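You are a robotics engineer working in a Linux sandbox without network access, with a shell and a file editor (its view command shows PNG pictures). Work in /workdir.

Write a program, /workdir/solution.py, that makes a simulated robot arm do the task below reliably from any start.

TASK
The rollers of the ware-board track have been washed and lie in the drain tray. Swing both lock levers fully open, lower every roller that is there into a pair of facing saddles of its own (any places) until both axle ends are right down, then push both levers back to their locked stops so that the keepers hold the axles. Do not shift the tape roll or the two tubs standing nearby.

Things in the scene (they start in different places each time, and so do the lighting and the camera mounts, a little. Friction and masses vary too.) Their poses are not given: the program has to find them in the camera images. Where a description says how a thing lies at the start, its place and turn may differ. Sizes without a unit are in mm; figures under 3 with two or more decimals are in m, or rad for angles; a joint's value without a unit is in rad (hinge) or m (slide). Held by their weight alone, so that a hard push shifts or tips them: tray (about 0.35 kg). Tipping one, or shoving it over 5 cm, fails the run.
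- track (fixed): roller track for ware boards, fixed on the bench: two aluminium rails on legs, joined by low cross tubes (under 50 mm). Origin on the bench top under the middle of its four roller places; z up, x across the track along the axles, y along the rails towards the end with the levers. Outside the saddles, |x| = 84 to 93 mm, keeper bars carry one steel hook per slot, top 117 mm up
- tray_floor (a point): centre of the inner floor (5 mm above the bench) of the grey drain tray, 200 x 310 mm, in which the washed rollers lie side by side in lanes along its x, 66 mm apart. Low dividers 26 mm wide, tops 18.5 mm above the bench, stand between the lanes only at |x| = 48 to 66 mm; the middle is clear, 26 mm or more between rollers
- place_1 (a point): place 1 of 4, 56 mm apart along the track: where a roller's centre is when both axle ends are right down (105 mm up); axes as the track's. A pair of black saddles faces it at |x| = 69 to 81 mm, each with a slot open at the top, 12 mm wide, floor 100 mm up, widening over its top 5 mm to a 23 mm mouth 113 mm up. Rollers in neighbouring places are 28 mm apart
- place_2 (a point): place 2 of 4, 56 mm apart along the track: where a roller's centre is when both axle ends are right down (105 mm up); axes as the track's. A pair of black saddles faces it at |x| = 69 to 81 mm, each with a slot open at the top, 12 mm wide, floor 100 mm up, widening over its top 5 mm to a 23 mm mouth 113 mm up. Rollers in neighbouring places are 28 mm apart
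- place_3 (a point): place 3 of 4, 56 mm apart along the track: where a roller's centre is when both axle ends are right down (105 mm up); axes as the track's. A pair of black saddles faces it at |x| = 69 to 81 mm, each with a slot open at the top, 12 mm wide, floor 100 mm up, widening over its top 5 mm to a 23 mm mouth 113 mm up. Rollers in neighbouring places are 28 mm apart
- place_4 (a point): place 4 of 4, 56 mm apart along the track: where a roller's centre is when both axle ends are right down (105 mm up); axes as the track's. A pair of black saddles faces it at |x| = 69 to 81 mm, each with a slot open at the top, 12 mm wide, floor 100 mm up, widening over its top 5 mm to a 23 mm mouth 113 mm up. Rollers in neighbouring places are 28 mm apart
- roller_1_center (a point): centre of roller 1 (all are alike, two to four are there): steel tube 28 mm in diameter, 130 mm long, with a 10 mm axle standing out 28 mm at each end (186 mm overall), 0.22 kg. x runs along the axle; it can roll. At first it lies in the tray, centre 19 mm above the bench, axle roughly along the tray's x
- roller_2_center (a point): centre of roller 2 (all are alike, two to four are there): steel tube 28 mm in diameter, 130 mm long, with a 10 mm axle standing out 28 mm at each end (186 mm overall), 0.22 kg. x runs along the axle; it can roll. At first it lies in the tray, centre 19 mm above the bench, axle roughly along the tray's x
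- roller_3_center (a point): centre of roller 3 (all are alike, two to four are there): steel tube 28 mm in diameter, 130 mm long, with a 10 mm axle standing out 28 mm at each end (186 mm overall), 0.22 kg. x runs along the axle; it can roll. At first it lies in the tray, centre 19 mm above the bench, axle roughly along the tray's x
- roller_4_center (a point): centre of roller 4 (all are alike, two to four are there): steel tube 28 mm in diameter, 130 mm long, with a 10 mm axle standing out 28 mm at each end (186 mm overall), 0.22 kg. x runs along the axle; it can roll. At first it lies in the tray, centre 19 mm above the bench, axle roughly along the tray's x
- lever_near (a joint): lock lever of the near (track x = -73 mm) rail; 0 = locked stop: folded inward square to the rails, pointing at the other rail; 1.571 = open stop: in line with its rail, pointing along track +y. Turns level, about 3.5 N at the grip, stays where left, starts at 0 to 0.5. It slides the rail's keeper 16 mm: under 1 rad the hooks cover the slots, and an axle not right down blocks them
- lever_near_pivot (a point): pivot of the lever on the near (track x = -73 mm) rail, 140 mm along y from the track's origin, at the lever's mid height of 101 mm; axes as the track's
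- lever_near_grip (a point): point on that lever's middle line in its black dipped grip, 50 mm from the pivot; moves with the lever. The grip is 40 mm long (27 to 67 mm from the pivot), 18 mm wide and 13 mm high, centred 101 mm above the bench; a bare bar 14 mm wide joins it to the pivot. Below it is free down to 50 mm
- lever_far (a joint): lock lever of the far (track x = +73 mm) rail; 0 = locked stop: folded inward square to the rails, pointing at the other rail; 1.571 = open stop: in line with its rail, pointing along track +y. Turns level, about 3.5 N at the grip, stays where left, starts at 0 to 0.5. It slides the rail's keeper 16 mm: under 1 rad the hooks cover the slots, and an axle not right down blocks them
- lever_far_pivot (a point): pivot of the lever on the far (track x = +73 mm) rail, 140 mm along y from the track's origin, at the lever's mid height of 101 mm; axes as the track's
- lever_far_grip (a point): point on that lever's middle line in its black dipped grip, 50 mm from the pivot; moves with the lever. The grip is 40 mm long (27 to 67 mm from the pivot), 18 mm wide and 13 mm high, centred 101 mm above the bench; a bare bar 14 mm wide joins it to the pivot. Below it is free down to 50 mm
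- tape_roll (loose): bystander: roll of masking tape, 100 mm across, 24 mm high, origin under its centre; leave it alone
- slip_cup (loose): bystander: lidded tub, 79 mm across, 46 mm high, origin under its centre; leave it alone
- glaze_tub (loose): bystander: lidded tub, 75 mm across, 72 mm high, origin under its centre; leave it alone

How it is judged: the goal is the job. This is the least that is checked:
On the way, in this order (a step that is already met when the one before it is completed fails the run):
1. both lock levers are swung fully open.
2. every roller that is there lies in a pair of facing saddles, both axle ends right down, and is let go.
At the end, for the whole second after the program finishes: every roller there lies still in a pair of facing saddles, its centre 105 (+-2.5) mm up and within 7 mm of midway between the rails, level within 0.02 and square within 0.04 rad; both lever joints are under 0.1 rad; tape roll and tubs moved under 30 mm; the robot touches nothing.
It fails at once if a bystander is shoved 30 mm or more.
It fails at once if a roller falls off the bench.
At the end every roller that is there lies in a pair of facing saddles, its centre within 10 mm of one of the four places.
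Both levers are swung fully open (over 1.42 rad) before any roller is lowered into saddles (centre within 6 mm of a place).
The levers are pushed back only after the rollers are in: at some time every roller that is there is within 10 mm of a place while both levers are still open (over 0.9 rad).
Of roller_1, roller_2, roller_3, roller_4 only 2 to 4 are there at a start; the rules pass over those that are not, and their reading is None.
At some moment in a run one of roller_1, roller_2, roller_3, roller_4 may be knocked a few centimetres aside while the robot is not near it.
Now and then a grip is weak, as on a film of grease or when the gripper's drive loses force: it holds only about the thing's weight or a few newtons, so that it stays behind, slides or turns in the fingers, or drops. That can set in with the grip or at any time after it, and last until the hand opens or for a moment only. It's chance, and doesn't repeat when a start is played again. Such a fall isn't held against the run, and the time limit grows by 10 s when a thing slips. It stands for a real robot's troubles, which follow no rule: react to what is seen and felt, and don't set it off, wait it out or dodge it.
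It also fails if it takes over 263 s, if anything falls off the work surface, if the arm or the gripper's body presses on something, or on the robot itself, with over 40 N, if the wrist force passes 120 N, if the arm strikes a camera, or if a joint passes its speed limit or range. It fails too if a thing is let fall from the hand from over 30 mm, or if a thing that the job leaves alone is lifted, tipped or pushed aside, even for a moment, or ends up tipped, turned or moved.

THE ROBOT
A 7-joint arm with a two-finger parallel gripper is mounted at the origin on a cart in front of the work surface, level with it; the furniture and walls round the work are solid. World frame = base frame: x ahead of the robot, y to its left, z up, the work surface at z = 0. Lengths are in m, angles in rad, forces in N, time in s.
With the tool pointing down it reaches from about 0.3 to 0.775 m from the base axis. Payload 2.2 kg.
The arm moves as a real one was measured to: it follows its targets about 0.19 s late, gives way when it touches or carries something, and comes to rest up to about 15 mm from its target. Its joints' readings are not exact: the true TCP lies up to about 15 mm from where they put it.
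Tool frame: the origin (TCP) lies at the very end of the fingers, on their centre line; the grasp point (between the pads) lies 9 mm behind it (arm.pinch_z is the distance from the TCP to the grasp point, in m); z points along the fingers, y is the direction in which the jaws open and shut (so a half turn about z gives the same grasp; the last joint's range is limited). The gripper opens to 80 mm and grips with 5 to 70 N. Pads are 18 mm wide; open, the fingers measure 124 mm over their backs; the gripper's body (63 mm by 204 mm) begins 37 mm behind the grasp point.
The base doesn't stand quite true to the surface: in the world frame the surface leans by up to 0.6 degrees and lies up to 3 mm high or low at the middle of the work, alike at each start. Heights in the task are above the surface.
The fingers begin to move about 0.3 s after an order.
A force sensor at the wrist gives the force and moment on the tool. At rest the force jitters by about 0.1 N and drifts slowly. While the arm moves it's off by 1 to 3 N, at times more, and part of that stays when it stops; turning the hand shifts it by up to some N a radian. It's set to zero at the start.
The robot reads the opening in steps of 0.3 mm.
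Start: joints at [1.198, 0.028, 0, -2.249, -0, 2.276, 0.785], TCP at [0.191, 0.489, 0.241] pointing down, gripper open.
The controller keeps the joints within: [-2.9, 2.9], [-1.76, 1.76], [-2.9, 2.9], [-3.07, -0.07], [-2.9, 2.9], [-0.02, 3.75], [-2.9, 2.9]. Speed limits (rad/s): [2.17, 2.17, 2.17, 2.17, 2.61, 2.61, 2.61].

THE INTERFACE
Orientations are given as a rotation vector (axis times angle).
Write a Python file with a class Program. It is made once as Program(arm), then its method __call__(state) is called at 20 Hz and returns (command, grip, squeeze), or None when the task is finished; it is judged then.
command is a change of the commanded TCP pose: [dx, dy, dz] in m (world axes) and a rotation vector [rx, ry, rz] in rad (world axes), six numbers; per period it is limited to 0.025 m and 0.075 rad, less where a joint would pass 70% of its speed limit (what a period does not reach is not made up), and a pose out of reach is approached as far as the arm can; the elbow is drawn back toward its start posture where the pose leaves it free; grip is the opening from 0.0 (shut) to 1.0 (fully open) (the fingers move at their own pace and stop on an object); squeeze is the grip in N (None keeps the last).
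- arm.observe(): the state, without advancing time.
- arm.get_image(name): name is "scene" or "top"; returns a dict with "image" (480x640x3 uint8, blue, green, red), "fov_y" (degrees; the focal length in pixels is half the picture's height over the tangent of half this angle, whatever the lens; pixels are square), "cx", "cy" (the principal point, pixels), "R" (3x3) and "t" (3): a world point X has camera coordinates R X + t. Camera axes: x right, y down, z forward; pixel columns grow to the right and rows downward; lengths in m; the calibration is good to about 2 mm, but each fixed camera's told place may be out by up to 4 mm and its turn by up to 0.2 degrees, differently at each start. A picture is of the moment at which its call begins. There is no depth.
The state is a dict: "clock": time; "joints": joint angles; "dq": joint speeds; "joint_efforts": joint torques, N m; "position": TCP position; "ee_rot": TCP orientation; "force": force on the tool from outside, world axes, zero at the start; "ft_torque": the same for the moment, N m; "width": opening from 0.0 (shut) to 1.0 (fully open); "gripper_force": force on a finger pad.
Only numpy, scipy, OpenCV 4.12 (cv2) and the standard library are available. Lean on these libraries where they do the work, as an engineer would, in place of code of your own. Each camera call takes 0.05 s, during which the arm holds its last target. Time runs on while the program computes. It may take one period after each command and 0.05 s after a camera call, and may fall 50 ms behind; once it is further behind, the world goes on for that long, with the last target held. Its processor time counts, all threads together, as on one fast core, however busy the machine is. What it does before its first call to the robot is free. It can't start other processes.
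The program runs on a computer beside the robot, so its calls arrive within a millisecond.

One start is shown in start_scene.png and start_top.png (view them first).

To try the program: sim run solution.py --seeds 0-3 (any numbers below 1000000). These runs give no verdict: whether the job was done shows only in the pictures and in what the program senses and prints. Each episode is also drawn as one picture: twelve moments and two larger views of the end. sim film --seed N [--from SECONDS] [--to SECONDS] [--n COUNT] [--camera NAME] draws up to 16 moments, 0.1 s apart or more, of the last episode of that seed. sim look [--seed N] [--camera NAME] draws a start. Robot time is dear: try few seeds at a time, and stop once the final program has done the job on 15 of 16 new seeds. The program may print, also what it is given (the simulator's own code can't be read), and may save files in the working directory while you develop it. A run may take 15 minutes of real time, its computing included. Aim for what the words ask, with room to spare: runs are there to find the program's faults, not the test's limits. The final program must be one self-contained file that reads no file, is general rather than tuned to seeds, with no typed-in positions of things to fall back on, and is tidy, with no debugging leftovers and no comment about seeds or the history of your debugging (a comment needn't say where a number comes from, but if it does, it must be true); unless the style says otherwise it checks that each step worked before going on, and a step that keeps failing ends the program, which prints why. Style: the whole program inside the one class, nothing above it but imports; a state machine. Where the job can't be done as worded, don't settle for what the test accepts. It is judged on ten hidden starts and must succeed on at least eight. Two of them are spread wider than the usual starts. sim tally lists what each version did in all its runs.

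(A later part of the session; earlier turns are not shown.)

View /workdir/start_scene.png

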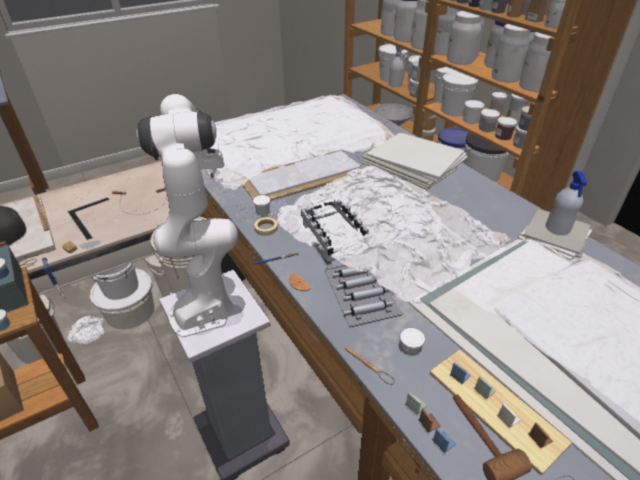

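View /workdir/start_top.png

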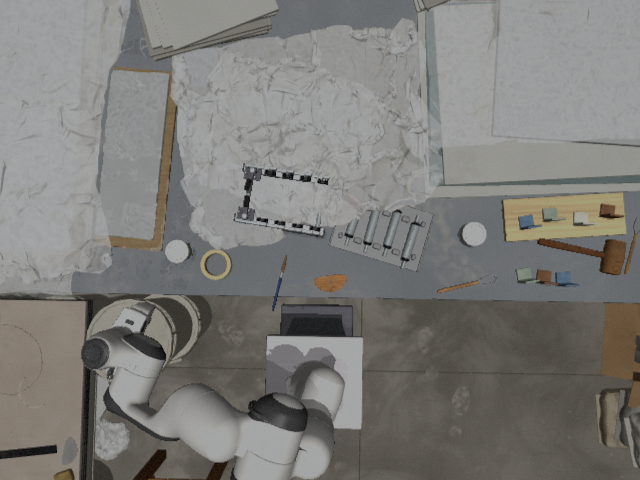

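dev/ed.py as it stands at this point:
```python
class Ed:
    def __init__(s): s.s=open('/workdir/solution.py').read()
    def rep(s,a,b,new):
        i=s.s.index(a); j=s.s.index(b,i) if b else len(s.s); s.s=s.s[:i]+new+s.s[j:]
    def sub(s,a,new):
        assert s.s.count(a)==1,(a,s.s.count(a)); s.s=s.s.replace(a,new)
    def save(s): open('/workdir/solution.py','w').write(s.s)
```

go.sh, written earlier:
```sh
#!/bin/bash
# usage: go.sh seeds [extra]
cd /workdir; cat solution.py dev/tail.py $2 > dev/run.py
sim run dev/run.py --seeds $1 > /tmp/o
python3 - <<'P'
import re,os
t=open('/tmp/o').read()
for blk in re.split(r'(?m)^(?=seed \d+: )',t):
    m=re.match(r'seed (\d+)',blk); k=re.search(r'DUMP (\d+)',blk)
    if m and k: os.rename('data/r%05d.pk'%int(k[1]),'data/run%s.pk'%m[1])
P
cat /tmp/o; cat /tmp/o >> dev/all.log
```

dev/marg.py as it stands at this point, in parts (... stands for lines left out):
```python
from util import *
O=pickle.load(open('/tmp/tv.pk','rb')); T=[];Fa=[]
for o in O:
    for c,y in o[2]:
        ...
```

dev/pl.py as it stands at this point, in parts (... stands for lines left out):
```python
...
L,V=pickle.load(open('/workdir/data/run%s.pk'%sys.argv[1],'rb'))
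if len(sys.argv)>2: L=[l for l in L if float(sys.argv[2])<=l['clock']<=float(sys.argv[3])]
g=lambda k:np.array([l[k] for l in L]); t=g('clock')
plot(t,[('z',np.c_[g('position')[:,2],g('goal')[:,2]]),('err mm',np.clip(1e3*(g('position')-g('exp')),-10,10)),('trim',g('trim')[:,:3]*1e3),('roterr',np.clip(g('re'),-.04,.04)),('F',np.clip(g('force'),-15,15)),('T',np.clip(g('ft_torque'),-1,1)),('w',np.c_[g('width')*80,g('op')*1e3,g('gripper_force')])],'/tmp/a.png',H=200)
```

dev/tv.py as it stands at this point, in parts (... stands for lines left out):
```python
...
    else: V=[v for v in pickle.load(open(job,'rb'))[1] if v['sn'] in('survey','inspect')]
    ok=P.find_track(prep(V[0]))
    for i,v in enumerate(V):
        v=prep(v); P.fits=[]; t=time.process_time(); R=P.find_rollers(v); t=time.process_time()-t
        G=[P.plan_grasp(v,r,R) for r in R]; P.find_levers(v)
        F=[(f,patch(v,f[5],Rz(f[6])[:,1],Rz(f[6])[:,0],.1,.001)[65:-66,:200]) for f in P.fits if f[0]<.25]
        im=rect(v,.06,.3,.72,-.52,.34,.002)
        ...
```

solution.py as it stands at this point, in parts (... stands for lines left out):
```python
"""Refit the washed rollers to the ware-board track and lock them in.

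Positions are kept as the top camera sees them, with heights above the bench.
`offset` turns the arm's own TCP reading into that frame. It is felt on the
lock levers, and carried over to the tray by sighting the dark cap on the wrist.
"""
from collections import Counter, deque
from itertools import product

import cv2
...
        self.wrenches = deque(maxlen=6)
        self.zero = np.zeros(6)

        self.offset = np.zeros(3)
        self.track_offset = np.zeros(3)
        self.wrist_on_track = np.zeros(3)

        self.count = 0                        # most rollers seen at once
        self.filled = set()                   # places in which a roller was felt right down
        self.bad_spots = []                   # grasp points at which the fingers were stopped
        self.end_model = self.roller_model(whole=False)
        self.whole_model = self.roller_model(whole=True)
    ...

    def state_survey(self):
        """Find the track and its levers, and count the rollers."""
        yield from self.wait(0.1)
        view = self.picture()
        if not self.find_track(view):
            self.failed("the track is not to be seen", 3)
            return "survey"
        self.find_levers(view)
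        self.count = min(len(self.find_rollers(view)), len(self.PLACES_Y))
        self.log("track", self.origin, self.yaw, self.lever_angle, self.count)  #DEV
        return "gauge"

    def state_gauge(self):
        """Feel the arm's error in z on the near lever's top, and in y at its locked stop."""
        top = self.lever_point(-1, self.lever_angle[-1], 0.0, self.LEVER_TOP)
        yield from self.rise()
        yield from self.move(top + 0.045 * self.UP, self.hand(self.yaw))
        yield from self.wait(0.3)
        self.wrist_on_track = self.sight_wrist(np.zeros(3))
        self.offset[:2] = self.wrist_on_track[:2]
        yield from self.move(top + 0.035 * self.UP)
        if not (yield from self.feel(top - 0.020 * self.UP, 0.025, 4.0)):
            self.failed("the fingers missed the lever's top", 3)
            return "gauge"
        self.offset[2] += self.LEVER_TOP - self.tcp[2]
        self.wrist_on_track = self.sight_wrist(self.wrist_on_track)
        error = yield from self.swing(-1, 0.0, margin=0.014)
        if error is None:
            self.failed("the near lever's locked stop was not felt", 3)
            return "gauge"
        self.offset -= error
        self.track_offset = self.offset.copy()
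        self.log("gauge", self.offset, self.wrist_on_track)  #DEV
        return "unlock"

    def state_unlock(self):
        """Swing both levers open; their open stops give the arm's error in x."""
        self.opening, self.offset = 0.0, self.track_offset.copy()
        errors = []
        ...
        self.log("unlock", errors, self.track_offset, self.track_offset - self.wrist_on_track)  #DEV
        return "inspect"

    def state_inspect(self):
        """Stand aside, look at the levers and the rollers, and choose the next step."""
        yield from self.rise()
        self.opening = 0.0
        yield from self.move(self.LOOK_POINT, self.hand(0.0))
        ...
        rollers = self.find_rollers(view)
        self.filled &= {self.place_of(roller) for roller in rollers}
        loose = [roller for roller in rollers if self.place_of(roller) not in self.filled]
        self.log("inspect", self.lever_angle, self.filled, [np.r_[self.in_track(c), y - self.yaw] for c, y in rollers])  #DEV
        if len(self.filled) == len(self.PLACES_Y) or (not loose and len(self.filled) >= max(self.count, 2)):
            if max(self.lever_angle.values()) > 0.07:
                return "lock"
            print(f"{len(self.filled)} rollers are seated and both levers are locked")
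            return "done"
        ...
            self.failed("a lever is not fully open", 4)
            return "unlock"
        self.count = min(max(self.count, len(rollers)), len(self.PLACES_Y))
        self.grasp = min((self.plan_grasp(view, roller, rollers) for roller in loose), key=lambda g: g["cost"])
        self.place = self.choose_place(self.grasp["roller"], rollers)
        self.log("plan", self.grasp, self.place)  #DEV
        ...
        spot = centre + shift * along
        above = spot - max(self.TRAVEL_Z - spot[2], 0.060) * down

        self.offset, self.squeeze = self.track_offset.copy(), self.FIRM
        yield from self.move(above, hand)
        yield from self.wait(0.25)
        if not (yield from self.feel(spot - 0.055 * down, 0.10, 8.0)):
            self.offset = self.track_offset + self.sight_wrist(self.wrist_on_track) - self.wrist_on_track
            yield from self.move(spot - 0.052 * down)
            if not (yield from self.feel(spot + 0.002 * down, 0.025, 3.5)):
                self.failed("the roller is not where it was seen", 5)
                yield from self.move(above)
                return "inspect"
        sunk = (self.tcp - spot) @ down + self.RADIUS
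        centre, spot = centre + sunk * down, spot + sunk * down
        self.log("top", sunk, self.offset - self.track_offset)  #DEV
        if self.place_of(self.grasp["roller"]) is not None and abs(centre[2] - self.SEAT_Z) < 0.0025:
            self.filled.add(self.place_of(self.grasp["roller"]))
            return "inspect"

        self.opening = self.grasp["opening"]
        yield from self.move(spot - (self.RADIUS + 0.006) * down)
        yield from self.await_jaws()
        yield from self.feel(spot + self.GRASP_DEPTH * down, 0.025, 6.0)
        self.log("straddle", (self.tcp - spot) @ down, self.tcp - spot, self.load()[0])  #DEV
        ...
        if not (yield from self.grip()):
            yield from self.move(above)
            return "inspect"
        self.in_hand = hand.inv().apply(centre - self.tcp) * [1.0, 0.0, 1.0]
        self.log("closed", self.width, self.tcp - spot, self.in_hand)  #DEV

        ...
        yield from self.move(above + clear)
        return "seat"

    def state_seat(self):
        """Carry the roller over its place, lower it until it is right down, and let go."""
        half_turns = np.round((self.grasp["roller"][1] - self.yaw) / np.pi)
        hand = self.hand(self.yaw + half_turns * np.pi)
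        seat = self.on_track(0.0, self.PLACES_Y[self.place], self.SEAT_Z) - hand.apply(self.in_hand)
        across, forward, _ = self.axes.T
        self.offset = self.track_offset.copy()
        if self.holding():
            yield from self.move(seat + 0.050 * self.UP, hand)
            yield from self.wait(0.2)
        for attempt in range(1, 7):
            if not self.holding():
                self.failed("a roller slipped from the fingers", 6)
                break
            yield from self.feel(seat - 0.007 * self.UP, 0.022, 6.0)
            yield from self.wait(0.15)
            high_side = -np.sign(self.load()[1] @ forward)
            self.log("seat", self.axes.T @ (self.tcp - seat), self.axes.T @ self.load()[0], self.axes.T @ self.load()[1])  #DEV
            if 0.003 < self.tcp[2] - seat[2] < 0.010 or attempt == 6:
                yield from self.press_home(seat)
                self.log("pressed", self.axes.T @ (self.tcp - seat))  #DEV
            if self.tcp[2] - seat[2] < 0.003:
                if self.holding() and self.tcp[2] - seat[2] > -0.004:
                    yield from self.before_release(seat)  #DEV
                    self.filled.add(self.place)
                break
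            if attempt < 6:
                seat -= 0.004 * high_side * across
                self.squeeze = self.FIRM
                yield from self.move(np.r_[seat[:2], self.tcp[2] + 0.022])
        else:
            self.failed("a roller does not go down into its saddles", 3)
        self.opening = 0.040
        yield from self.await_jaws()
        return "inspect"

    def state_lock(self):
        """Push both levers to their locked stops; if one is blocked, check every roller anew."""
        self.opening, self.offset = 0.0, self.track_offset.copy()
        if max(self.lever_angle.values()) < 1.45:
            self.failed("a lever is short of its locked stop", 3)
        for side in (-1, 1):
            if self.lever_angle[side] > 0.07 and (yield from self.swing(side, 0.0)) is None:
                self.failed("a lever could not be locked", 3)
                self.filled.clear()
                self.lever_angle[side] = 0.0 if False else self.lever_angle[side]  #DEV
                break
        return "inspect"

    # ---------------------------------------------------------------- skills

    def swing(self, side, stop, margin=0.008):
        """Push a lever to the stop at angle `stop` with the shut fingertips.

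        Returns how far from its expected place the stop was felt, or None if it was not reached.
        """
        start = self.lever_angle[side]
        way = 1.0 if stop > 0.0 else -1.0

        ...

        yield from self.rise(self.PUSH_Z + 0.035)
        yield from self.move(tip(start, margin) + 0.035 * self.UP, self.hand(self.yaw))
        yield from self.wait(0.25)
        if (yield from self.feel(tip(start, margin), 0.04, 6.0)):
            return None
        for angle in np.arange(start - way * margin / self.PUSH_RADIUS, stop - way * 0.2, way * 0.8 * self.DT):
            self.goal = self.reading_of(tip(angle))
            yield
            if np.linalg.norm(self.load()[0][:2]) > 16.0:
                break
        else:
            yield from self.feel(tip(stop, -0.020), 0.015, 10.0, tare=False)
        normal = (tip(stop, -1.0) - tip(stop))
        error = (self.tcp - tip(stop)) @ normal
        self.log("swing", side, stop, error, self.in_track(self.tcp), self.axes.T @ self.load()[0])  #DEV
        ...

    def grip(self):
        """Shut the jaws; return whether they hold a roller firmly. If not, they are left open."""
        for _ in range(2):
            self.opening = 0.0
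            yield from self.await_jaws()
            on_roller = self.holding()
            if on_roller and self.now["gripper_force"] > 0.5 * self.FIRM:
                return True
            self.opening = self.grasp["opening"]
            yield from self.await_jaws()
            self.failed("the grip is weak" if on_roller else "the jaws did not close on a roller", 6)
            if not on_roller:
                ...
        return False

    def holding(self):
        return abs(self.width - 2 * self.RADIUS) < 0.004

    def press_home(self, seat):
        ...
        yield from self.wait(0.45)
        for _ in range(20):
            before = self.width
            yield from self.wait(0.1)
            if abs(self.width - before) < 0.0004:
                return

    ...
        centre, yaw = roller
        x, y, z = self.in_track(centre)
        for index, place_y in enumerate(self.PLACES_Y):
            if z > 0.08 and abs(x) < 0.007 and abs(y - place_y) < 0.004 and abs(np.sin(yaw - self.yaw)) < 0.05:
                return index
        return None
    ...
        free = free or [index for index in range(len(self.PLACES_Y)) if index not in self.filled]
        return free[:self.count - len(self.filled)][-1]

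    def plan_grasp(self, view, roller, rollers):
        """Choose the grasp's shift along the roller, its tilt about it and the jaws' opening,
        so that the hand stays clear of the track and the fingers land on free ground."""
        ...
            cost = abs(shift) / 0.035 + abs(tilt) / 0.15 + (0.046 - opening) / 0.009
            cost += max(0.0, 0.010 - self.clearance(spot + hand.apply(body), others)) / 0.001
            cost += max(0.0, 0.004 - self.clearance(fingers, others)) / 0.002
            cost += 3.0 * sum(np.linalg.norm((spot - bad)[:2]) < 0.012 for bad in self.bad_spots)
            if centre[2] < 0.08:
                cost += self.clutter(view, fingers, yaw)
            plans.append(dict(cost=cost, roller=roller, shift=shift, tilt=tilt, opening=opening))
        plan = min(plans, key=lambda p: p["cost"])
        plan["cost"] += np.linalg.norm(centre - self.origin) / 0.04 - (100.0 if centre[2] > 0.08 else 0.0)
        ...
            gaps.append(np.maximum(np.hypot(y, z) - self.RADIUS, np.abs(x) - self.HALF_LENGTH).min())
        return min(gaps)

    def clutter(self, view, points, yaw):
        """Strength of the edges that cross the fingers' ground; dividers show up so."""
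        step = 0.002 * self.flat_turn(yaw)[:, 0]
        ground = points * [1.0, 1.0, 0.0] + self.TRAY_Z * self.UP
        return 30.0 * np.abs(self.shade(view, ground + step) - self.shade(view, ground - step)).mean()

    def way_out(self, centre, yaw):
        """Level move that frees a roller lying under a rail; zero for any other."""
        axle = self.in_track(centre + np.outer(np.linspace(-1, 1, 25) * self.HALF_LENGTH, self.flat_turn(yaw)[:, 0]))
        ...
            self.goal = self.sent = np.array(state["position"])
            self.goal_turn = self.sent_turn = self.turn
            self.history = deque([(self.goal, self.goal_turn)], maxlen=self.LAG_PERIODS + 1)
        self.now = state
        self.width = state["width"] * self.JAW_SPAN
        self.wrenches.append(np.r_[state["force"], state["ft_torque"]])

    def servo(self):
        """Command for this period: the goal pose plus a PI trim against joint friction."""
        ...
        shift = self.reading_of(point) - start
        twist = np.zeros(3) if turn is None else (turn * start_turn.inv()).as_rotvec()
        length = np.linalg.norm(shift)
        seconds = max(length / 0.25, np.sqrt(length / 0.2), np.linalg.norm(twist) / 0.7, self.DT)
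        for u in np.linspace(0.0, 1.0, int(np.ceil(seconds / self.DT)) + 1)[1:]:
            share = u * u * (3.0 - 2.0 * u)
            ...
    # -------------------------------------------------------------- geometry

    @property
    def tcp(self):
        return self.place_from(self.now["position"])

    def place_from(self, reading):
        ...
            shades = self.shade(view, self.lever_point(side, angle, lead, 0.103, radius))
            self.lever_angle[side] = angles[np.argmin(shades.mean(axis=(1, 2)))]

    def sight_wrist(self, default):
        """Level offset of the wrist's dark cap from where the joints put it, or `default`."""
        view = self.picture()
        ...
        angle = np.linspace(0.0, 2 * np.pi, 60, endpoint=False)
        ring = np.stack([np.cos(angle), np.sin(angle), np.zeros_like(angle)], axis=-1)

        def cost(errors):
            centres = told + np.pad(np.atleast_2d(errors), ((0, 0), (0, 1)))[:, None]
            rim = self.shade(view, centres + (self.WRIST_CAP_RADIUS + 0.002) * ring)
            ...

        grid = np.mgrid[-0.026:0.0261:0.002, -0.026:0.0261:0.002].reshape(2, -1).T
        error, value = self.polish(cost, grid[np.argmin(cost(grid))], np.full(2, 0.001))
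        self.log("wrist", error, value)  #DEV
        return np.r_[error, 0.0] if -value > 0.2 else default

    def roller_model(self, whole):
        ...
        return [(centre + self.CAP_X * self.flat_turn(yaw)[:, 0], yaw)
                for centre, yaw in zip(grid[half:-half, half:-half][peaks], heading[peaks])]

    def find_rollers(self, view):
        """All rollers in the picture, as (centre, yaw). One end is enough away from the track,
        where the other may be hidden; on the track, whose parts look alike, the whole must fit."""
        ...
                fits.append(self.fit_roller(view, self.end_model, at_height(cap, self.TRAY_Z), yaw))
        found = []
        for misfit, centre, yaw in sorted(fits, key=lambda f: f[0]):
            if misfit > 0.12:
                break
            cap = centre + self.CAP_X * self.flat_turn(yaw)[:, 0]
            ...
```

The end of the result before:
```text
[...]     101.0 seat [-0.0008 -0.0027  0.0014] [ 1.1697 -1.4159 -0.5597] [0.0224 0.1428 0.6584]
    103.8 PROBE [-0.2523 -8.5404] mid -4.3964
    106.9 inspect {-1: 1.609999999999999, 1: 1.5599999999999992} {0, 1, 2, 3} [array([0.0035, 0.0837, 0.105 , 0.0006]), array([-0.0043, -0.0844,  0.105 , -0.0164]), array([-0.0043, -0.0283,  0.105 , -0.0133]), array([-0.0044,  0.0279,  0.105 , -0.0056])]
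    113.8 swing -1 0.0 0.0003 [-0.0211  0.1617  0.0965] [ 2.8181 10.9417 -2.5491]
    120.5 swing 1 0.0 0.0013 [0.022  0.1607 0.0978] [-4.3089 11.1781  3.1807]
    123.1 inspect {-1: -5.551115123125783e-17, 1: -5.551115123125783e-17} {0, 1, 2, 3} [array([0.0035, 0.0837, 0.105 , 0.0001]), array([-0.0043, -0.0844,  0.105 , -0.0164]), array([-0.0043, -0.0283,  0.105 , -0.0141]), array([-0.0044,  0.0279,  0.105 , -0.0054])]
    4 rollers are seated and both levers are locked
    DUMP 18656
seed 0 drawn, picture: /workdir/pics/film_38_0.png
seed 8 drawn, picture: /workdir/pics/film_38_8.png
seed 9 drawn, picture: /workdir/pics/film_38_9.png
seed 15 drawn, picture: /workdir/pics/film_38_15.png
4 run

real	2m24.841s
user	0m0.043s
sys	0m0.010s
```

```bash
cd /workdir/dev; cat > v3.py <<'E'
from tv import *
O={o[0]:o for o in pickle.load(open('/tmp/tv.pk','rb'))}; P=Program(None); ims=[]
for s in (8,23,105,106,123,136,146,172,175):
    v=prep(loadx(s)); c,y=max(O[str(s)][2],key=lambda r:abs(r[1])); R=Rz(y)
    im=patch(v,c,R[:,1],R[:,0],.1,.0004)[75:425,:500].copy()
    sole=np.array([(a,b,0) for a in np.linspace(-.011,.011,9) for b in np.linspace(0,.012,5)])
    for sh in np.arange(-.035,.036,.005):
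        f=sole+[0,.023,0]; pts=c+(np.vstack([f,-f])+[sh,0,0])@R.T
        k=P.clutter(v,pts,y); cv2.line(im,(int(250+sh*2500),349),(int(250+sh*2500),int(349-k*20)),(0,0,255),3)
    for sg in(-1,1): cv2.rectangle(im,(250-25,175+sg*57),(250+25,175+sg*87),(0,255,0))
    ims.append(im)
cv2.imwrite('/tmp/a.png',np.vstack([np.hstack(ims[i:i+3]) for i in (0,3,6)]))
L,V=pickle.load(open('../data/run8.pk','rb')); w=np.abs([l['dq'] for l in L])/[2.17,2.17,2.17,2.17,2.61,2.61,2.61]
for j in range(7): i=w[:,j].argmax(); print(j+1,round(w[i,j],2),L[i]['clock'],L[i]['sn'])
E
python3 v3.py
```

View /tmp/a.png

```text
1 0.22 102.025 lock
2 0.51 25.625 pick
3 0.25 102.175 lock
4 0.44 23.3833 inspect
5 0.23 25.675 pick
6 0.25 33.225 pick
7 0.64 46.05 pick
```

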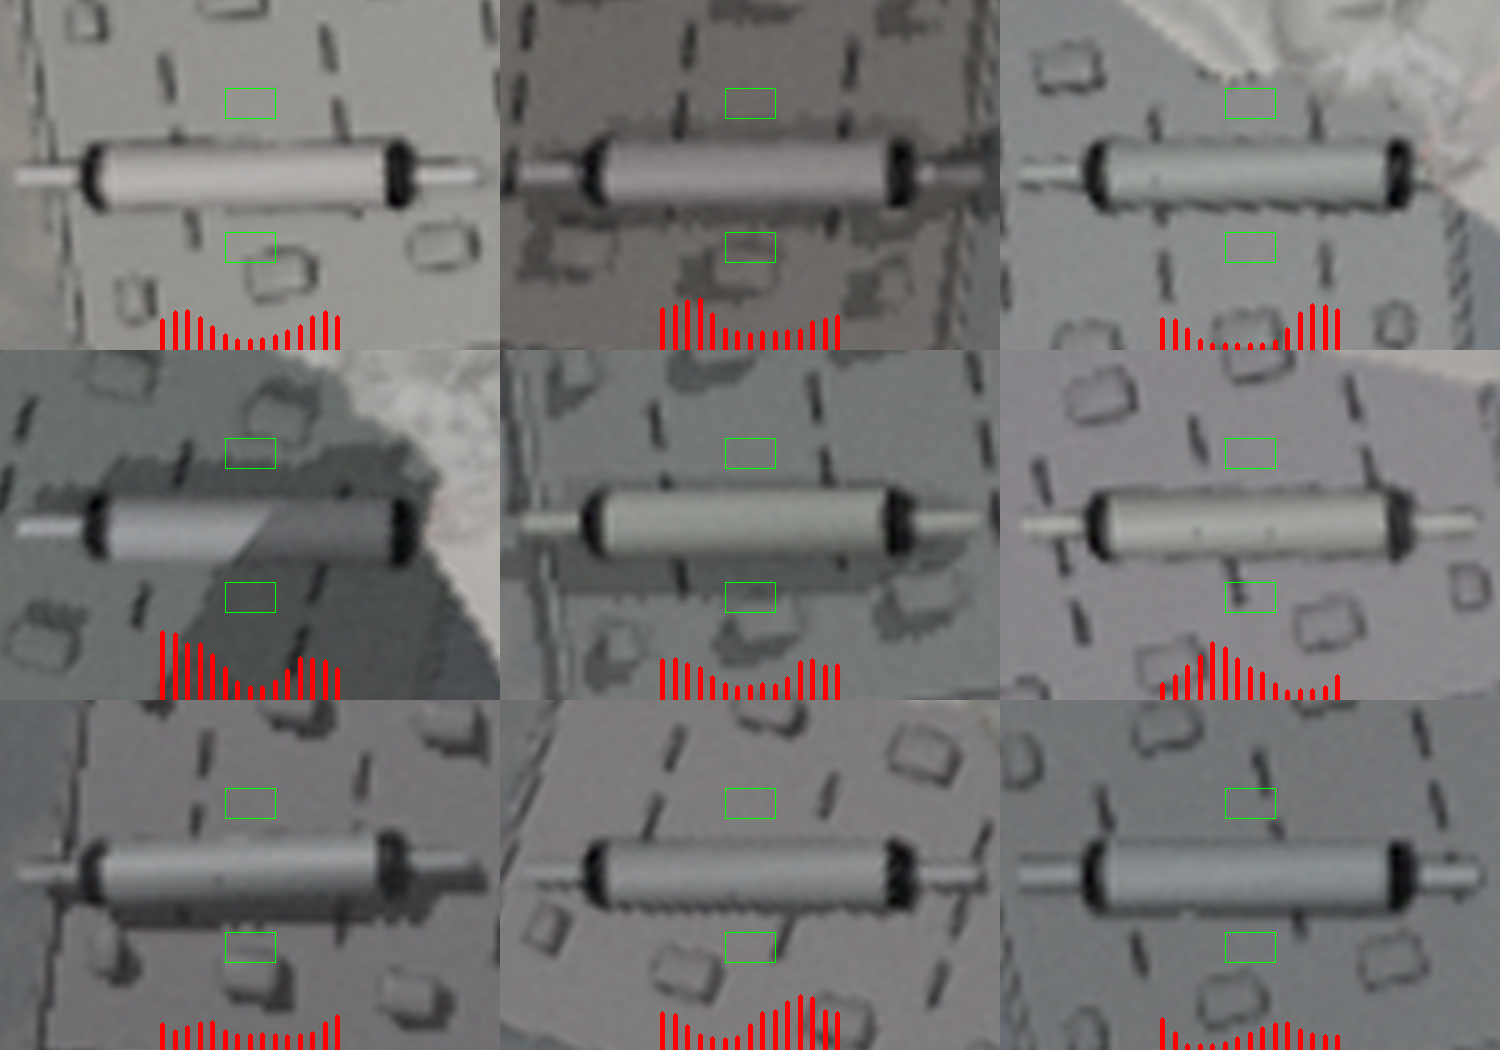

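```bash
cd /workdir/dev; python3 - <<'E'
from ed import Ed
e=Ed()
e.rep('"""Refit','from collections','''"""Refit the washed rollers to the ware-board track and lock them in.

Positions are kept as the top camera sees them, with heights above the bench.
The arm's own TCP reading is brought into that frame in two parts: the camera
sights the dark cap on the wrist wherever the hand works, and the rest, from
the cap down to the fingertips, is felt on the lock levers.
"""
''')
e.rep('        self.offset = np.zeros(3)','        self.count = 0','''        self.cap_error = np.zeros(3)          # world axes
        self.tip_error = np.zeros(3)          # turns with the wrist's heading

''')
e.rep('    def state_gauge','    def state_inspect','''    def state_gauge(self):
        """Feel the arm's error in z on the near lever's top, and in y at its locked stop."""
        top = self.lever_point(-1, self.lever_angle[-1], 0.0, self.LEVER_TOP)
        yield from self.rise()
        yield from self.move(top + 0.045 * self.UP, self.hand(self.yaw))
        yield from self.wait(0.3)
        self.sight_wrist()
        yield from self.move(top + 0.035 * self.UP)
        if not (yield from self.feel(top - 0.020 * self.UP, 0.025, 4.0)):
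            self.failed("the fingers missed the lever's top", 3)
            return "gauge"
        self.tip_error[2] += self.LEVER_TOP - self.tcp[2]
        if not (yield from self.swing(-1, 0.0, tolerance=0.014)):
            self.failed("the near lever's locked stop was not felt", 3)
            return "survey"
        return "unlock"

    def state_unlock(self):
        """Swing both levers open; their open stops give the arm's error in x."""
        for side in (-1, 1):
            if self.lever_angle[side] < 1.47:
                yield from self.swing(side, self.LEVER_OPEN, tolerance=0.014)
        return "inspect"

''')
e.sub('''        yield from self.wait(0.1)
        view = self.picture()
''','''        if self.failures:
            yield from self.stand_aside()
        yield from self.wait(0.1)
        view = self.picture()
''')
e.rep('        yield from self.rise()\n        self.opening = 0.0','        self.log("inspect"','''        yield from self.stand_aside()
        view = self.picture()
        self.find_levers(view)
        rollers = self.find_rollers(view, 0.135)
        loose = [roller for roller in rollers if self.place_of(roller) not in self.filled]
        if not loose and len(self.filled) < max(self.count, 2):
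            rollers = self.find_rollers(view, 0.19)
            loose = [roller for roller in rollers if self.place_of(roller) not in self.filled]
        if len(self.filled) + len(loose) > self.count:
            self.filled &= {self.place_of(roller) for roller in rollers}
''')
e.sub('len(self.find_rollers(view))','len(self.find_rollers(view, 0.135))')
e.sub('def find_rollers(self, view):','def find_rollers(self, view, worst_misfit):')
e.sub('if misfit > 0.12:','if misfit > worst_misfit:')
e.sub('''            if max(self.lever_angle.values()) > 0.07:
                return "lock"''','''            if not self.felt_locked or max(self.lever_angle.values()) > 0.12:
                return "lock"''')
e.sub('''        self.bad_spots = []  ''','''        self.felt_locked = False
        self.bad_spots = []  ''')
e.sub('self.plan_grasp(view, roller, rollers)','self.plan_grasp(roller, rollers)')
e.rep('        self.offset, self.squeeze = self.track_offset.copy(), self.FIRM','        sunk =','''        yield from self.move(above, hand)
        yield from self.wait(0.25)
        if not (yield from self.feel(spot - 0.055 * down, 0.10, 8.0)):
            self.sight_wrist()
            yield from self.move(spot - 0.052 * down)
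            if not (yield from self.feel(spot + 0.002 * down, 0.025, 3.5)):
                self.failed("the roller is not where it was seen", 5)
                yield from self.move(above)
                return "inspect"
''')
e.sub('self.log("top", sunk, self.offset - self.track_offset)','self.log("top", sunk, self.offset)')
e.rep('        self.opening = self.grasp["opening"]\n        yield from self.move(spot - (self.RADIUS','        self.in_hand =','''        if not ((yield from self.straddle(spot, down)) and (yield from self.grip())):
            yield from self.move(above)
            return "inspect"
''')
e.rep('    def state_seat','    # ---------------------------------------------------------------- skills','''    def state_seat(self):
        """Carry the roller over its place, lower it until it is right down, and let go."""
        hand = self.hand(self.yaw)
        seat = self.on_track(0.0, self.PLACES_Y[self.place], self.SEAT_Z) - hand.apply(self.in_hand)
        across, forward, _ = self.axes.T
        if self.holding():
            yield from self.move(seat + 0.050 * self.UP, hand)
            yield from self.wait(0.2)
            self.sight_wrist()
            yield from self.move(seat + 0.045 * self.UP)
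        for sidestep in (0.004, 0.005, 0.006, 0.006, 0.006, 0.006, 0.006, None):
            if self.holding():
                yield from self.feel(seat - 0.007 * self.UP, 0.022, 6.0)
                yield from self.wait(0.15)
            if not self.holding():
                self.failed("a roller slipped from the fingers", 6)
                return "inspect"
            caught_side = -np.sign(self.load()[1] @ forward)
            self.log("seat", self.axes.T @ (self.tcp - seat), self.axes.T @ self.load()[0], self.axes.T @ self.load()[1])  #DEV
            if 0.003 < self.tcp[2] - seat[2] < 0.010 or sidestep is None:
                yield from self.press_home(seat)
                self.log("pressed", self.axes.T @ (self.tcp - seat))  #DEV
            if self.tcp[2] - seat[2] < 0.003 or sidestep is None:
                break
            seat -= sidestep * caught_side * across     # the tube's end has caught on a saddle
            self.squeeze = self.FIRM
            yield from self.move(np.r_[seat[:2], self.tcp[2] + 0.022])

        right_down = self.holding() and abs(self.tcp[2] - seat[2]) < 0.003
        yield from self.before_release(seat)  #DEV
        self.opening, self.squeeze = 0.040, self.FIRM
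        yield from self.await_jaws()
        if right_down:
            self.filled.add(self.place)
        else:
            self.failed("a roller was not felt right down in its saddles", 4)
        return "inspect"

    def state_lock(self):
        """Push both levers to their locked stops; if one is blocked, check every roller anew."""
        if self.felt_locked:
            self.failed("a lever is short of its locked stop", 3)
        for side in (-1, 1):
            self.felt_locked = yield from self.swing(side, 0.0, tolerance=0.0035)
            if not self.felt_locked:
                self.failed("a lever could not be locked", 3)
                if self.shortfall > 0.012:
                    self.filled.clear()
                break
        return "inspect"

''')
e.rep('    def swing','        start = self','''    def stand_aside(self):
        yield from self.rise()
        self.opening = 0.0
        yield from self.move(self.LOOK_POINT, self.hand(0.0))
        yield from self.wait(0.2)

    def swing(self, side, stop, tolerance):
        """Push a lever to the stop at angle `stop` with the shut fingertips. Returns whether
        the stop was felt within `tolerance` of its place; if so, the difference corrects the arm."""
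        margin = tolerance / 2 + 0.006
''')
e.rep('        yield from self.wait(0.25)\n        if (yield from self.feel(tip(start','        for angle in','''        yield from self.wait(0.25)
        self.sight_wrist()
        self.shortfall = 0.0
        if (yield from self.feel(tip(start, margin), 0.04, 6.0)):
            return False
''')
e.rep('        normal = (tip','    def grip','''        normal = tip(stop, -1.0) - tip(stop)
        self.shortfall = (tip(stop) - self.tcp) @ normal
        self.log("swing", side, stop, self.shortfall, self.in_track(self.tcp), self.axes.T @ self.load()[0], self.tip_error)  #DEV
        reached = abs(self.shortfall) < tolerance
        if reached:
            self.lever_angle[side] = stop
            self.tip_error += self.shortfall * normal @ self.heading
        self.rest()
        yield from self.move(self.tcp - 0.012 * normal)
        yield from self.wait(0.15)
        return reached

    def straddle(self, spot, down):
        """Lower the open fingers round the roller; if something stops them, try with less opening."""
        for self.opening in (self.grasp["opening"], 0.033):
            yield from self.move(spot + ((self.tcp - spot) @ down - 0.005) * down)
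            yield from self.await_jaws()
            yield from self.feel(spot + self.GRASP_DEPTH * down, 0.025, 6.0)
            depth = (self.tcp - spot) @ down
            self.log("straddle", depth, self.tcp - spot, self.load()[0])  #DEV
            if depth > 0.007:
                return True
        if depth < 0.004:
            self.bad_spots.append(spot)
            self.failed("the fingers were stopped above the roller's middle", 6)
        return depth >= 0.004

''')
e.sub('''        for _ in range(2):
            self.opening = 0.0
            yield from self.await_jaws()
            on_roller = self.holding()''','''        opening = self.opening
        for _ in range(2):
            self.opening = 0.0
            yield from self.await_jaws()
            on_roller = abs(self.width - 2 * self.RADIUS) < 0.004''')
e.sub('''            self.opening = self.grasp["opening"]
            yield from self.await_jaws()
            self.failed("the grip''','''            self.opening = opening
            yield from self.await_jaws()
            self.failed("the grip''')
e.sub('        return abs(self.width - 2 * self.RADIUS) < 0.004','        return self.width > 0.006')
e.sub('abs(y - place_y) < 0.004','abs(y - place_y) < 0.006')
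e.sub('def plan_grasp(self, view, roller, rollers)','def plan_grasp(self, roller, rollers)')
e.sub('''            if centre[2] < 0.08:
                cost += self.clutter(view, fingers, yaw)
''','')
e.sub('[:2]) < 0.012 for bad','[:2]) < 0.022 for bad')
e.rep('    def clutter','    def way_out','')
e.sub('np.linalg.norm(twist) / 0.7','np.linalg.norm(twist) / 0.6')
e.sub('''        self.now = state
''','''        self.now = state
        wrist_x = (self.turn * Rotation.from_euler("z", np.pi / 4 - state["joints"][6])).apply([1.0, 0.0, 0.0])
        self.heading = self.flat_turn(np.arctan2(wrist_x[1], wrist_x[0]))
''')
e.sub('''    @property
    def tcp(self):''','''    @property
    def offset(self):
        return self.cap_error + self.heading @ self.tip_error

    @property
    def tcp(self):''')
e.rep('    def sight_wrist','        def cost(errors)','''    def sight_wrist(self):
        """Measure how far the wrist's dark cap lies from where the joints put it, if it shows."""
        view = self.picture()
        turn = Rotation.from_rotvec(view["state"]["ee_rot"])
        told = view["state"]["position"] - turn.apply([0.0, 0.0, self.WRIST_CAP_BACK])
        angle = np.linspace(0.0, 2 * np.pi, 60, endpoint=False)
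        ring = turn.apply(np.stack([np.cos(angle), np.sin(angle), np.zeros_like(angle)], axis=-1))

''')
e.sub('''        self.log("wrist", error, value)  #DEV
        return np.r_[error, 0.0] if -value > 0.2 else default''','''        if -value < 0.3: self.log("wrist", error, value)  #DEV
        if -value > 0.15:
            self.cap_error = np.r_[error, 0.0]''')
e.save()
E
sed -i 's/P.find_rollers(v)/P.find_rollers(v,.135)/; s/P.plan_grasp(v,r,R)/P.plan_grasp(r,R)/' tv.py
cd ..; sed -i "s/self.log(\"plan\", self.grasp, self.place)/self.log(\"plan\", np.array([self.grasp[k] for k in ('cost', 'shift', 'tilt', 'opening')]), self.place)/" solution.py; time dev/go.sh 8,101,175,157 dev/probe.py
```

```text
seed 8: ran (86.2 s, 2.4 s of it while the program computed)
  peaks (forces smoothed over 0.04 s; joint_speed as a share of its limit): {'wrist_N': 15.66, 'joint_speed': 0.55}
  printed:
    0.1 track [0.4756 0.1153 0.    ] 0.0831 {-1: 0.19999999999999982, 1: 0.18999999999999986} 2
    9.0 swing -1 0.0 -0.0018 [-0.0242  0.1602  0.0963] [ 1.8601 10.898  -4.5749] [ 0.      0.     -0.0039]
    15.3 swing -1 1.5708 0.0045 [-0.051   0.1913  0.0974] [11.7724  7.9049 -6.1398] [ 0.0008  0.0016 -0.0039]
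    21.9 swing 1 1.5708 -0.0004 [0.0559 0.1907 0.0965] [-10.6665   0.1135   0.4909] [-0.003   0.004  -0.0039]
    24.5 inspect {-1: 1.5799999999999992, 1: 1.5599999999999992} set() [array([-0.0032, -0.2829,  0.019 , -0.2335]), array([-0.0682, -0.4474,  0.019 ,  1.5114])]
    24.5 plan [7.0883 0.     0.     0.046 ] 1
    29.6 top 0.0002 [-0.0047  0.0052 -0.0039]
    32.1 straddle 0.0113 [-0.0003 -0.0001 -0.0113] [-0.2515 -0.0681 -0.4974]
    32.8 closed 0.0269 [ 0.0003 -0.0005 -0.0115] [-0.0003 -0.     -0.0115]
    38.0 seat [ 0.0015 -0.0001 -0.0003] [-0.3013 -0.2256  0.6764] [ 0.0458 -0.0358  0.006 ]
    41.0 PROBE [ 2.6678 -5.6265] mid -1.4794
    44.2 inspect {-1: 1.5799999999999992, 1: 1.5599999999999992} {1} [array([-0.0681, -0.4474,  0.019 ,  1.5106]), array([-0.0044, -0.0264,  0.105 ,  0.0002])]
    44.2 plan [11.3236  0.      0.      0.046 ] 0
    50.8 top -0.0006 [-0.0027  0.0068 -0.0039]
    53.0 straddle 0.0008 [-0.0036  0.0023 -0.0008] [-2.8904  2.2809  7.9124]
    54.7 straddle 0.0073 [ 0.0003  0.0011 -0.0073] [ 1.6901 -0.4392  1.8414]
    55.2 closed 0.0269 [-0.0003  0.0004 -0.0116] [-0.0004  0.     -0.0116]
    61.7 seat [ 0.002  -0.0002 -0.0002] [-1.016   0.0446  2.8572] [-0.0037 -0.2341  0.0006]
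    65.1 PROBE [ 5.5496 -2.7092] mid 1.4202
    68.2 inspect {-1: 1.5799999999999992, 1: 1.5599999999999992} {0, 1} [array([-0.0044, -0.0265,  0.105 , -0.0002]), array([-0.0043, -0.0825,  0.105 , -0.0039])]
    75.1 swing -1 0.0 -0.0004 [-0.0215  0.1616  0.0964] [ 1.0641 11.355  -2.4006] [-0.0034  0.0041 -0.0039]
    81.8 swing 1 0.0 -0.0003 [0.0223 0.1617 0.0979] [-4.2469 11.2323  3.7035] [-0.0032  0.0045 -0.0039]
    84.3 inspect {-1: 0.00999999999999994, 1: 0.00999999999999994} {0, 1} [array([-0.0044, -0.0264,  0.105 ,  0.0003]), array([-0.0042, -0.0824,  0.105 , -0.0038])]
    2 rollers are seated and both levers are locked
    DUMP 97447
seed 101: ran (127.57 s, 4.53 s of it while the program computed)
  peaks (forces smoothed over 0.04 s; joint_speed as a share of its limit): {'wrist_N': 14.65, 'joint_speed': 0.58}
  printed:
    0.1 track [0.6154 0.0582 0.    ] 0.0234 {-1: 0.30999999999999983, 1: 0.20999999999999983} 4
    9.8 swing -1 0.0 -0.0051 [-0.0238  0.1569  0.0967] [-5.7795  9.0879  3.0797] [ 0.      0.     -0.0049]
    16.0 swing -1 1.5708 0.005 [-0.0505  0.1908  0.0966] [11.8059  6.1148 -6.0455] [ 0.0015  0.0048 -0.0049]
    22.4 swing 1 1.5708 0.0002 [0.0553 0.1897 0.0964] [-10.422   -1.0373   0.6936] [-0.0031  0.0067 -0.0049]
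    25.3 inspect {-1: 1.5399999999999991, 1: 1.589999999999999} set() [array([-0.1504, -0.448 ,  0.019 , -0.0026]), array([-0.1566, -0.2494,  0.019 , -0.0355]), array([-0.1609, -0.3842,  0.019 , -0.0183]), array([-0.1611, -0.3153,  0.019 , -0.0292])]
    25.3 plan [7.3776 0.     0.     0.046 ] 3
    30.6 top 0.0004 [-0.0006  0.0089 -0.0049]
    33.2 straddle 0.0116 [-0.0004 -0.     -0.0116] [ 0.0786 -0.0296 -0.0709]
    33.8 closed 0.0269 [ 0.0004 -0.0001 -0.0117] [-0.0004 -0.     -0.0117]
    39.5 seat [ 0.0012  0.0002 -0.0007] [-1.2262 -0.7849  5.377 ] [ 0.1039 -0.0491 -0.0288]
    42.6 PROBE [ 3.0679 -5.1674] mid -1.0498
    46.1 inspect {-1: 1.5399999999999991, 1: 1.589999999999999} {3} [array([-0.1788, -0.4525,  0.019 , -0.0271]), array([-0.0028,  0.0848,  0.105 , -0.0095]), array([-0.1611, -0.3153,  0.019 , -0.0293]), array([-0.1609, -0.3839,  0.019 , -0.0135])]
    46.1 plan [8.8641 0.     0.     0.046 ] 2
    51.5 top 0.0001 [ 0.0004  0.0089 -0.0049]
    54.0 straddle 0.0115 [-0.0004  0.     -0.0115] [0.0161 0.0281 0.1379]
    54.7 closed 0.0269 [ 0.0003 -0.0003 -0.0116] [-0.0003 -0.     -0.0116]
    60.4 seat [ 0.0012  0.0001 -0.0008] [-1.3868 -0.5084  5.9603] [ 0.0469 -0.0775 -0.0028]
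    63.5 PROBE [ 3.677  -4.5327] mid -0.4278
    67.0 inspect {-1: 1.5399999999999991, 1: 1.589999999999999} {2, 3} [array([-0.0027,  0.0291,  0.105 , -0.0016]), array([-0.1788, -0.4525,  0.019 , -0.0266]), array([-0.0027,  0.0848,  0.105 , -0.0095]), array([-0.1609, -0.3838,  0.019 , -0.0143])]
    67.0 plan [10.4152  0.      0.      0.046 ] 1
    72.5 top -0.0005 [ 0.0012  0.0093 -0.0049]
    75.0 straddle 0.0114 [-0.0005  0.0002 -0.0114] [-0.299  -0.196  -0.1287]
    75.7 closed 0.0269 [ 0.0003 -0.0003 -0.0115] [-0.0003 -0.     -0.0115]
    81.4 seat [ 0.0013  0.     -0.0006] [-1.4934 -0.0514  5.8238] [ 0.0005 -0.1315 -0.0105]
    84.7 PROBE [ 4.0079 -4.1589] mid -0.0755
    88.1 inspect {-1: 1.5399999999999991, 1: 1.589999999999999} {1, 2, 3} [array([-0.0026,  0.0291,  0.105 , -0.0011]), array([-0.0027, -0.0273,  0.105 , -0.0045]), array([-0.0028,  0.0848,  0.105 , -0.0096]), array([-0.1789, -0.451 ,  0.019 , -0.003 ])]
    88.1 plan [12.1401  0.      0.      0.046 ] 0
    93.8 top -0.0009 [ 0.0021  0.0096 -0.0049]
    96.3 straddle 0.0113 [-0.0005  0.0003 -0.0113] [-0.075  -0.0027  0.0211]
    97.0 closed 0.0269 [ 0.0003 -0.0004 -0.0114] [-0.0003 -0.     -0.0114]
    102.6 seat [ 0.0014  0.0001 -0.0006] [-2.0525 -0.1225  6.0486] [ 0.0852 -0.0988  0.4856]
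    105.7 PROBE [ 4.5185 -3.4231] mid 0.5477
    109.1 inspect {-1: 1.5399999999999991, 1: 1.589999999999999} {0, 1, 2, 3} [array([-0.0026,  0.0291,  0.105 , -0.0007]), array([-0.0027, -0.0273,  0.105 , -0.0043]), array([-0.0026, -0.0836,  0.105 , -0.0037]), array([-0.0027,  0.0848,  0.105 , -0.0088])]
    116.1 swing -1 0.0 -0.0001 [-0.0222  0.1619  0.0964] [-2.504  10.0982  0.4648] [-0.003   0.0066 -0.0049]
    122.9 swing 1 0.0 -0.0011 [0.0221 0.1609 0.0977] [-5.2388 11.338   3.2627] [-0.0029  0.0068 -0.0049]
    125.7 inspect {-1: -5.551115123125783e-17, 1: 0.00999999999999994} {0, 1, 2, 3} [array([-0.0026,  0.0291,  0.105 , -0.0019]), array([-0.0026, -0.0273,  0.105 , -0.0048]), array([-0.0026, -0.0836,  0.105 , -0.0042]), array([-0.0028,  0.0848,  0.105 , -0.0095])]
    4 rollers are seated and both levers are locked
    DUMP 27708
seed 175: ran (87.35 s, 2.4 s of it while the program computed)
  peaks (forces smoothed over 0.04 s; joint_speed as a share of its limit): {'wrist_N': 15.6, 'joint_speed': 0.54}
  printed:
    0.1 track [0.4355 0.1179 0.    ] -0.1369 {-1: 0.12999999999999987, 1: 0.16999999999999985} 2
    9.3 swing -1 0.0 -0.0 [-0.0254  0.162   0.0974] [-0.3645 10.3803 -1.8393] [ 0.      0.     -0.0034]
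    15.6 swing -1 1.5708 0.0059 [-0.0496  0.1926  0.0961] [11.9072  6.5713 -5.0388] [ 0.      0.     -0.0034]
    22.2 swing 1 1.5708 -0.0008 [0.0563 0.1919 0.0966] [-10.898    2.5247   0.3111] [-0.0042  0.0042 -0.0034]
    24.8 inspect {-1: 1.5399999999999991, 1: 1.5699999999999992} set() [array([ 0.0572, -0.3541,  0.019 ,  1.6762]), array([ 0.082 , -0.2139,  0.019 , -0.1267])]
    24.8 plan [8.9792 0.     0.     0.046 ] 1
    31.2 top -0.0001 [-0.0057  0.0056 -0.0034]
    33.4 straddle 0.0018 [-0.0039  0.0019 -0.0018] [-3.153   1.5366  8.8418]
    35.0 straddle 0.0102 [-0.0032  0.0016 -0.0102] [-0.2853  0.0926  0.0179]
    35.6 closed 0.0269 [-0.0005  0.0002 -0.0103] [-0.0002  0.     -0.0103]
    41.7 seat [0.0028 0.001  0.0139] [-2.9802 -1.4929  7.2973] [ 0.0688 -0.387  -0.0631]
    44.4 seat [ 0.0013  0.0005 -0.0006] [-1.8072  0.0982  7.4662] [-0.0235  0.0143  0.011 ]
    47.5 PROBE [ 4.391  -4.0542] mid 0.1684
    50.6 inspect {-1: 1.5399999999999991, 1: 1.5799999999999992} {1} [array([-0.0044, -0.0265,  0.105 , -0.0032]), array([ 0.0819, -0.2137,  0.019 , -0.1245])]
    50.6 plan [ 7.8829 -0.005   0.3     0.046 ] 0
    55.5 top 0.0019 [-0.0052  0.0057 -0.0034]
    57.7 straddle 0.0026 [-0.004   0.0015 -0.0026] [-4.0946  0.0814  9.2635]
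    59.1 straddle 0.0052 [-0.0008  0.0028 -0.0046] [-4.4835  0.8146 14.5124]
    59.6 closed 0.0269 [-0.0003  0.0025 -0.004 ] [ 0.006   0.     -0.0045]
    64.4 seat [-0.0014  0.0012  0.0017] [-7.9949 -0.6257  7.3697] [ 0.0897 -0.4165  0.1033]
    66.5 PROBE [-1.3932 -9.5505] mid -5.4719
    69.4 inspect {-1: 1.5499999999999992, 1: 1.5799999999999992} {0, 1} [array([-0.0043, -0.0266,  0.105 , -0.0015]), array([-0.004 , -0.0828,  0.105 , -0.0174])]
    76.3 swing -1 0.0 -0.0 [-0.0211  0.162   0.0965] [ 4.9936 12.327  -4.5523] [-0.0048  0.0047 -0.0034]
    83.0 swing 1 0.0 -0.0005 [0.0219 0.1615 0.098 ] [-2.8473 10.8361  3.2052] [-0.0048  0.0047 -0.0034]
    85.5 inspect {-1: -0.020000000000000046, 1: 0.00999999999999994} {0, 1} [array([-0.0043, -0.0265,  0.105 , -0.0041]), array([-0.004 , -0.0827,  0.105 , -0.0162])]
    2 rollers are seated and both levers are locked
    DUMP 58499
seed 157: ran (125.01 s, 4.61 s of it while the program computed)
  peaks (forces smoothed over 0.04 s; joint_speed as a share of its limit): {'wrist_N': 14.1, 'joint_speed': 0.52}
  printed:
    0.1 track [ 0.5097 -0.0397  0.    ] -0.0936 {-1: 0.48999999999999977, 1: 0.14999999999999988} 4
    9.8 swing -1 0.0 -0.0004 [-0.0236  0.1616  0.0965] [-3.9888  9.6092  3.5376] [ 0.      0.     -0.0025]
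    16.1 swing -1 1.5708 0.0048 [-0.0507  0.1903  0.0978] [11.3865  5.7693 -4.4186] [ 0.0001  0.0004 -0.0025]
    22.8 swing 1 1.5708 -0.0005 [0.056  0.1903 0.0967] [-10.995    0.1078   1.7575] [-0.0043  0.0023 -0.0025]
    25.2 inspect {-1: 1.5699999999999992, 1: 1.5799999999999992} set() [array([-0.07  , -0.3324,  0.019 ,  0.2899]), array([-0.0436, -0.3984,  0.019 ,  0.219 ]), array([-0.0868, -0.206 ,  0.019 ,  0.2851]), array([-0.051 , -0.2631,  0.019 ,  0.3091])]
    25.2 plan [ 6.3224 -0.025   0.      0.046 ] 3
    30.4 top -0.0001 [-0.0061 -0.0009 -0.0025]
    32.9 straddle 0.0115 [-0.0003 -0.0002 -0.0115] [-0.4286 -0.1069  0.037 ]
    33.6 closed 0.0269 [ 0.0004 -0.     -0.0118] [ 0.0246 -0.     -0.0118]
    38.9 seat [ 0.0015 -0.     -0.0004] [-1.0941  0.0091  6.0596] [-0.0102 -0.0389 -0.0124]
    42.1 PROBE [ 3.4376 -4.9427] mid -0.7526
    45.3 inspect {-1: 1.5699999999999992, 1: 1.5799999999999992} {3} [array([-0.07  , -0.3324,  0.019 ,  0.2897]), array([-0.0436, -0.3984,  0.019 ,  0.2194]), array([-0.051 , -0.2631,  0.019 ,  0.3042]), array([-0.0035,  0.0849,  0.105 ,  0.008 ])]
    45.3 plan [6.7179 0.     0.     0.046 ] 2
    50.9 top -0.0006 [-0.0058 -0.0009 -0.0025]
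    53.4 straddle 0.0111 [-0.0002 -0.0001 -0.0111] [ 0.1795 -0.03   -0.1795]
    54.0 closed 0.0269 [ 0.0003 -0.0003 -0.0114] [-0.0002 -0.     -0.0114]
    59.0 seat [ 0.0011 -0.0002 -0.0001] [-0.3602 -0.1734  1.2215] [ 0.031  -0.0815  0.0151]
    62.4 PROBE [ 4.2838 -4.0311] mid 0.1263
    65.5 inspect {-1: 1.5699999999999992, 1: 1.5799999999999992} {2, 3} [array([-0.07  , -0.3325,  0.019 ,  0.2881]), array([-0.0436, -0.3984,  0.019 ,  0.2194]), array([-0.0035,  0.0849,  0.105 ,  0.0076]), array([-0.0038,  0.0289,  0.105 ,  0.0039])]
    65.5 plan [8.5067 0.     0.     0.046 ] 1
    71.0 top -0.0009 [-0.0053 -0.0002 -0.0025]
    73.6 straddle 0.0114 [-0.0004  0.0001 -0.0114] [ 0.3155 -0.0649 -0.3265]
    74.2 closed 0.0269 [ 0.0004 -0.0004 -0.0116] [-0.0003 -0.     -0.0116]
    79.6 seat [ 0.0016 -0.0006 -0.0002] [-0.2298 -0.0993  2.5299] [ 0.0214 -0.0216  0.0047]
    82.9 PROBE [ 4.4888 -3.6557] mid 0.4165
    86.2 inspect {-1: 1.5699999999999992, 1: 1.5799999999999992} {1, 2, 3} [array([-0.0436, -0.3984,  0.019 ,  0.2193]), array([-0.0035,  0.0849,  0.105 ,  0.0077]), array([-0.0038,  0.0288,  0.105 ,  0.0039]), array([-0.0039, -0.0283,  0.105 , -0.0047])]
    86.2 plan [10.0297  0.      0.      0.046 ] 0
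    91.9 top -0.0014 [-0.0048  0.     -0.0025]
    94.4 straddle 0.0113 [-0.0005  0.0003 -0.0113] [0.127  0.1642 0.0457]
    95.1 closed 0.0269 [ 0.0003 -0.0005 -0.0114] [-0.0003 -0.     -0.0114]
    100.4 seat [ 0.0019 -0.0007  0.    ] [-0.3219 -0.0363  1.6103] [ 0.0086 -0.0675  0.0082]
    103.7 PROBE [ 4.9994 -3.0928] mid 0.9533
    107.0 inspect {-1: 1.5699999999999992, 1: 1.5799999999999992} {0, 1, 2, 3} [array([-0.0034,  0.0849,  0.105 ,  0.0077]), array([-0.0037, -0.0853,  0.105 , -0.0136]), array([-0.0038,  0.0288,  0.105 ,  0.0049]), array([-0.0039, -0.0284,  0.105 , -0.0047])]
    113.9 swing -1 0.0 -0.0008 [-0.0221  0.1612  0.0966] [-2.2686 10.7684  0.3178] [-0.0047  0.0025 -0.0025]
    120.7 swing 1 0.0 -0.0003 [0.0221 0.1617 0.0976] [-4.5723 11.5512  3.5052] [-0.0045  0.0032 -0.0025]
    123.0 inspect {-1: -5.551115123125783e-17, 1: 0.029999999999999943} {0, 1, 2, 3} [array([-0.0034,  0.0849,  0.105 ,  0.0078]), array([-0.0038, -0.0853,  0.105 , -0.0148]), array([-0.0038,  0.0289,  0.105 ,  0.0034]), array([-0.0039, -0.0284,  0.105 , -0.0041])]
    4 rollers are seated and both levers are locked
    DUMP 95202
seed 8 drawn, picture: /workdir/pics/film_42_8.png
seed 101 drawn, picture: /workdir/pics/film_42_101.png
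seed 157 drawn, picture: /workdir/pics/film_42_157.png
seed 175 drawn, picture: /workdir/pics/film_42_175.png
4 run

real	2m9.628s
user	0m0.045s
sys	0m0.010s
```

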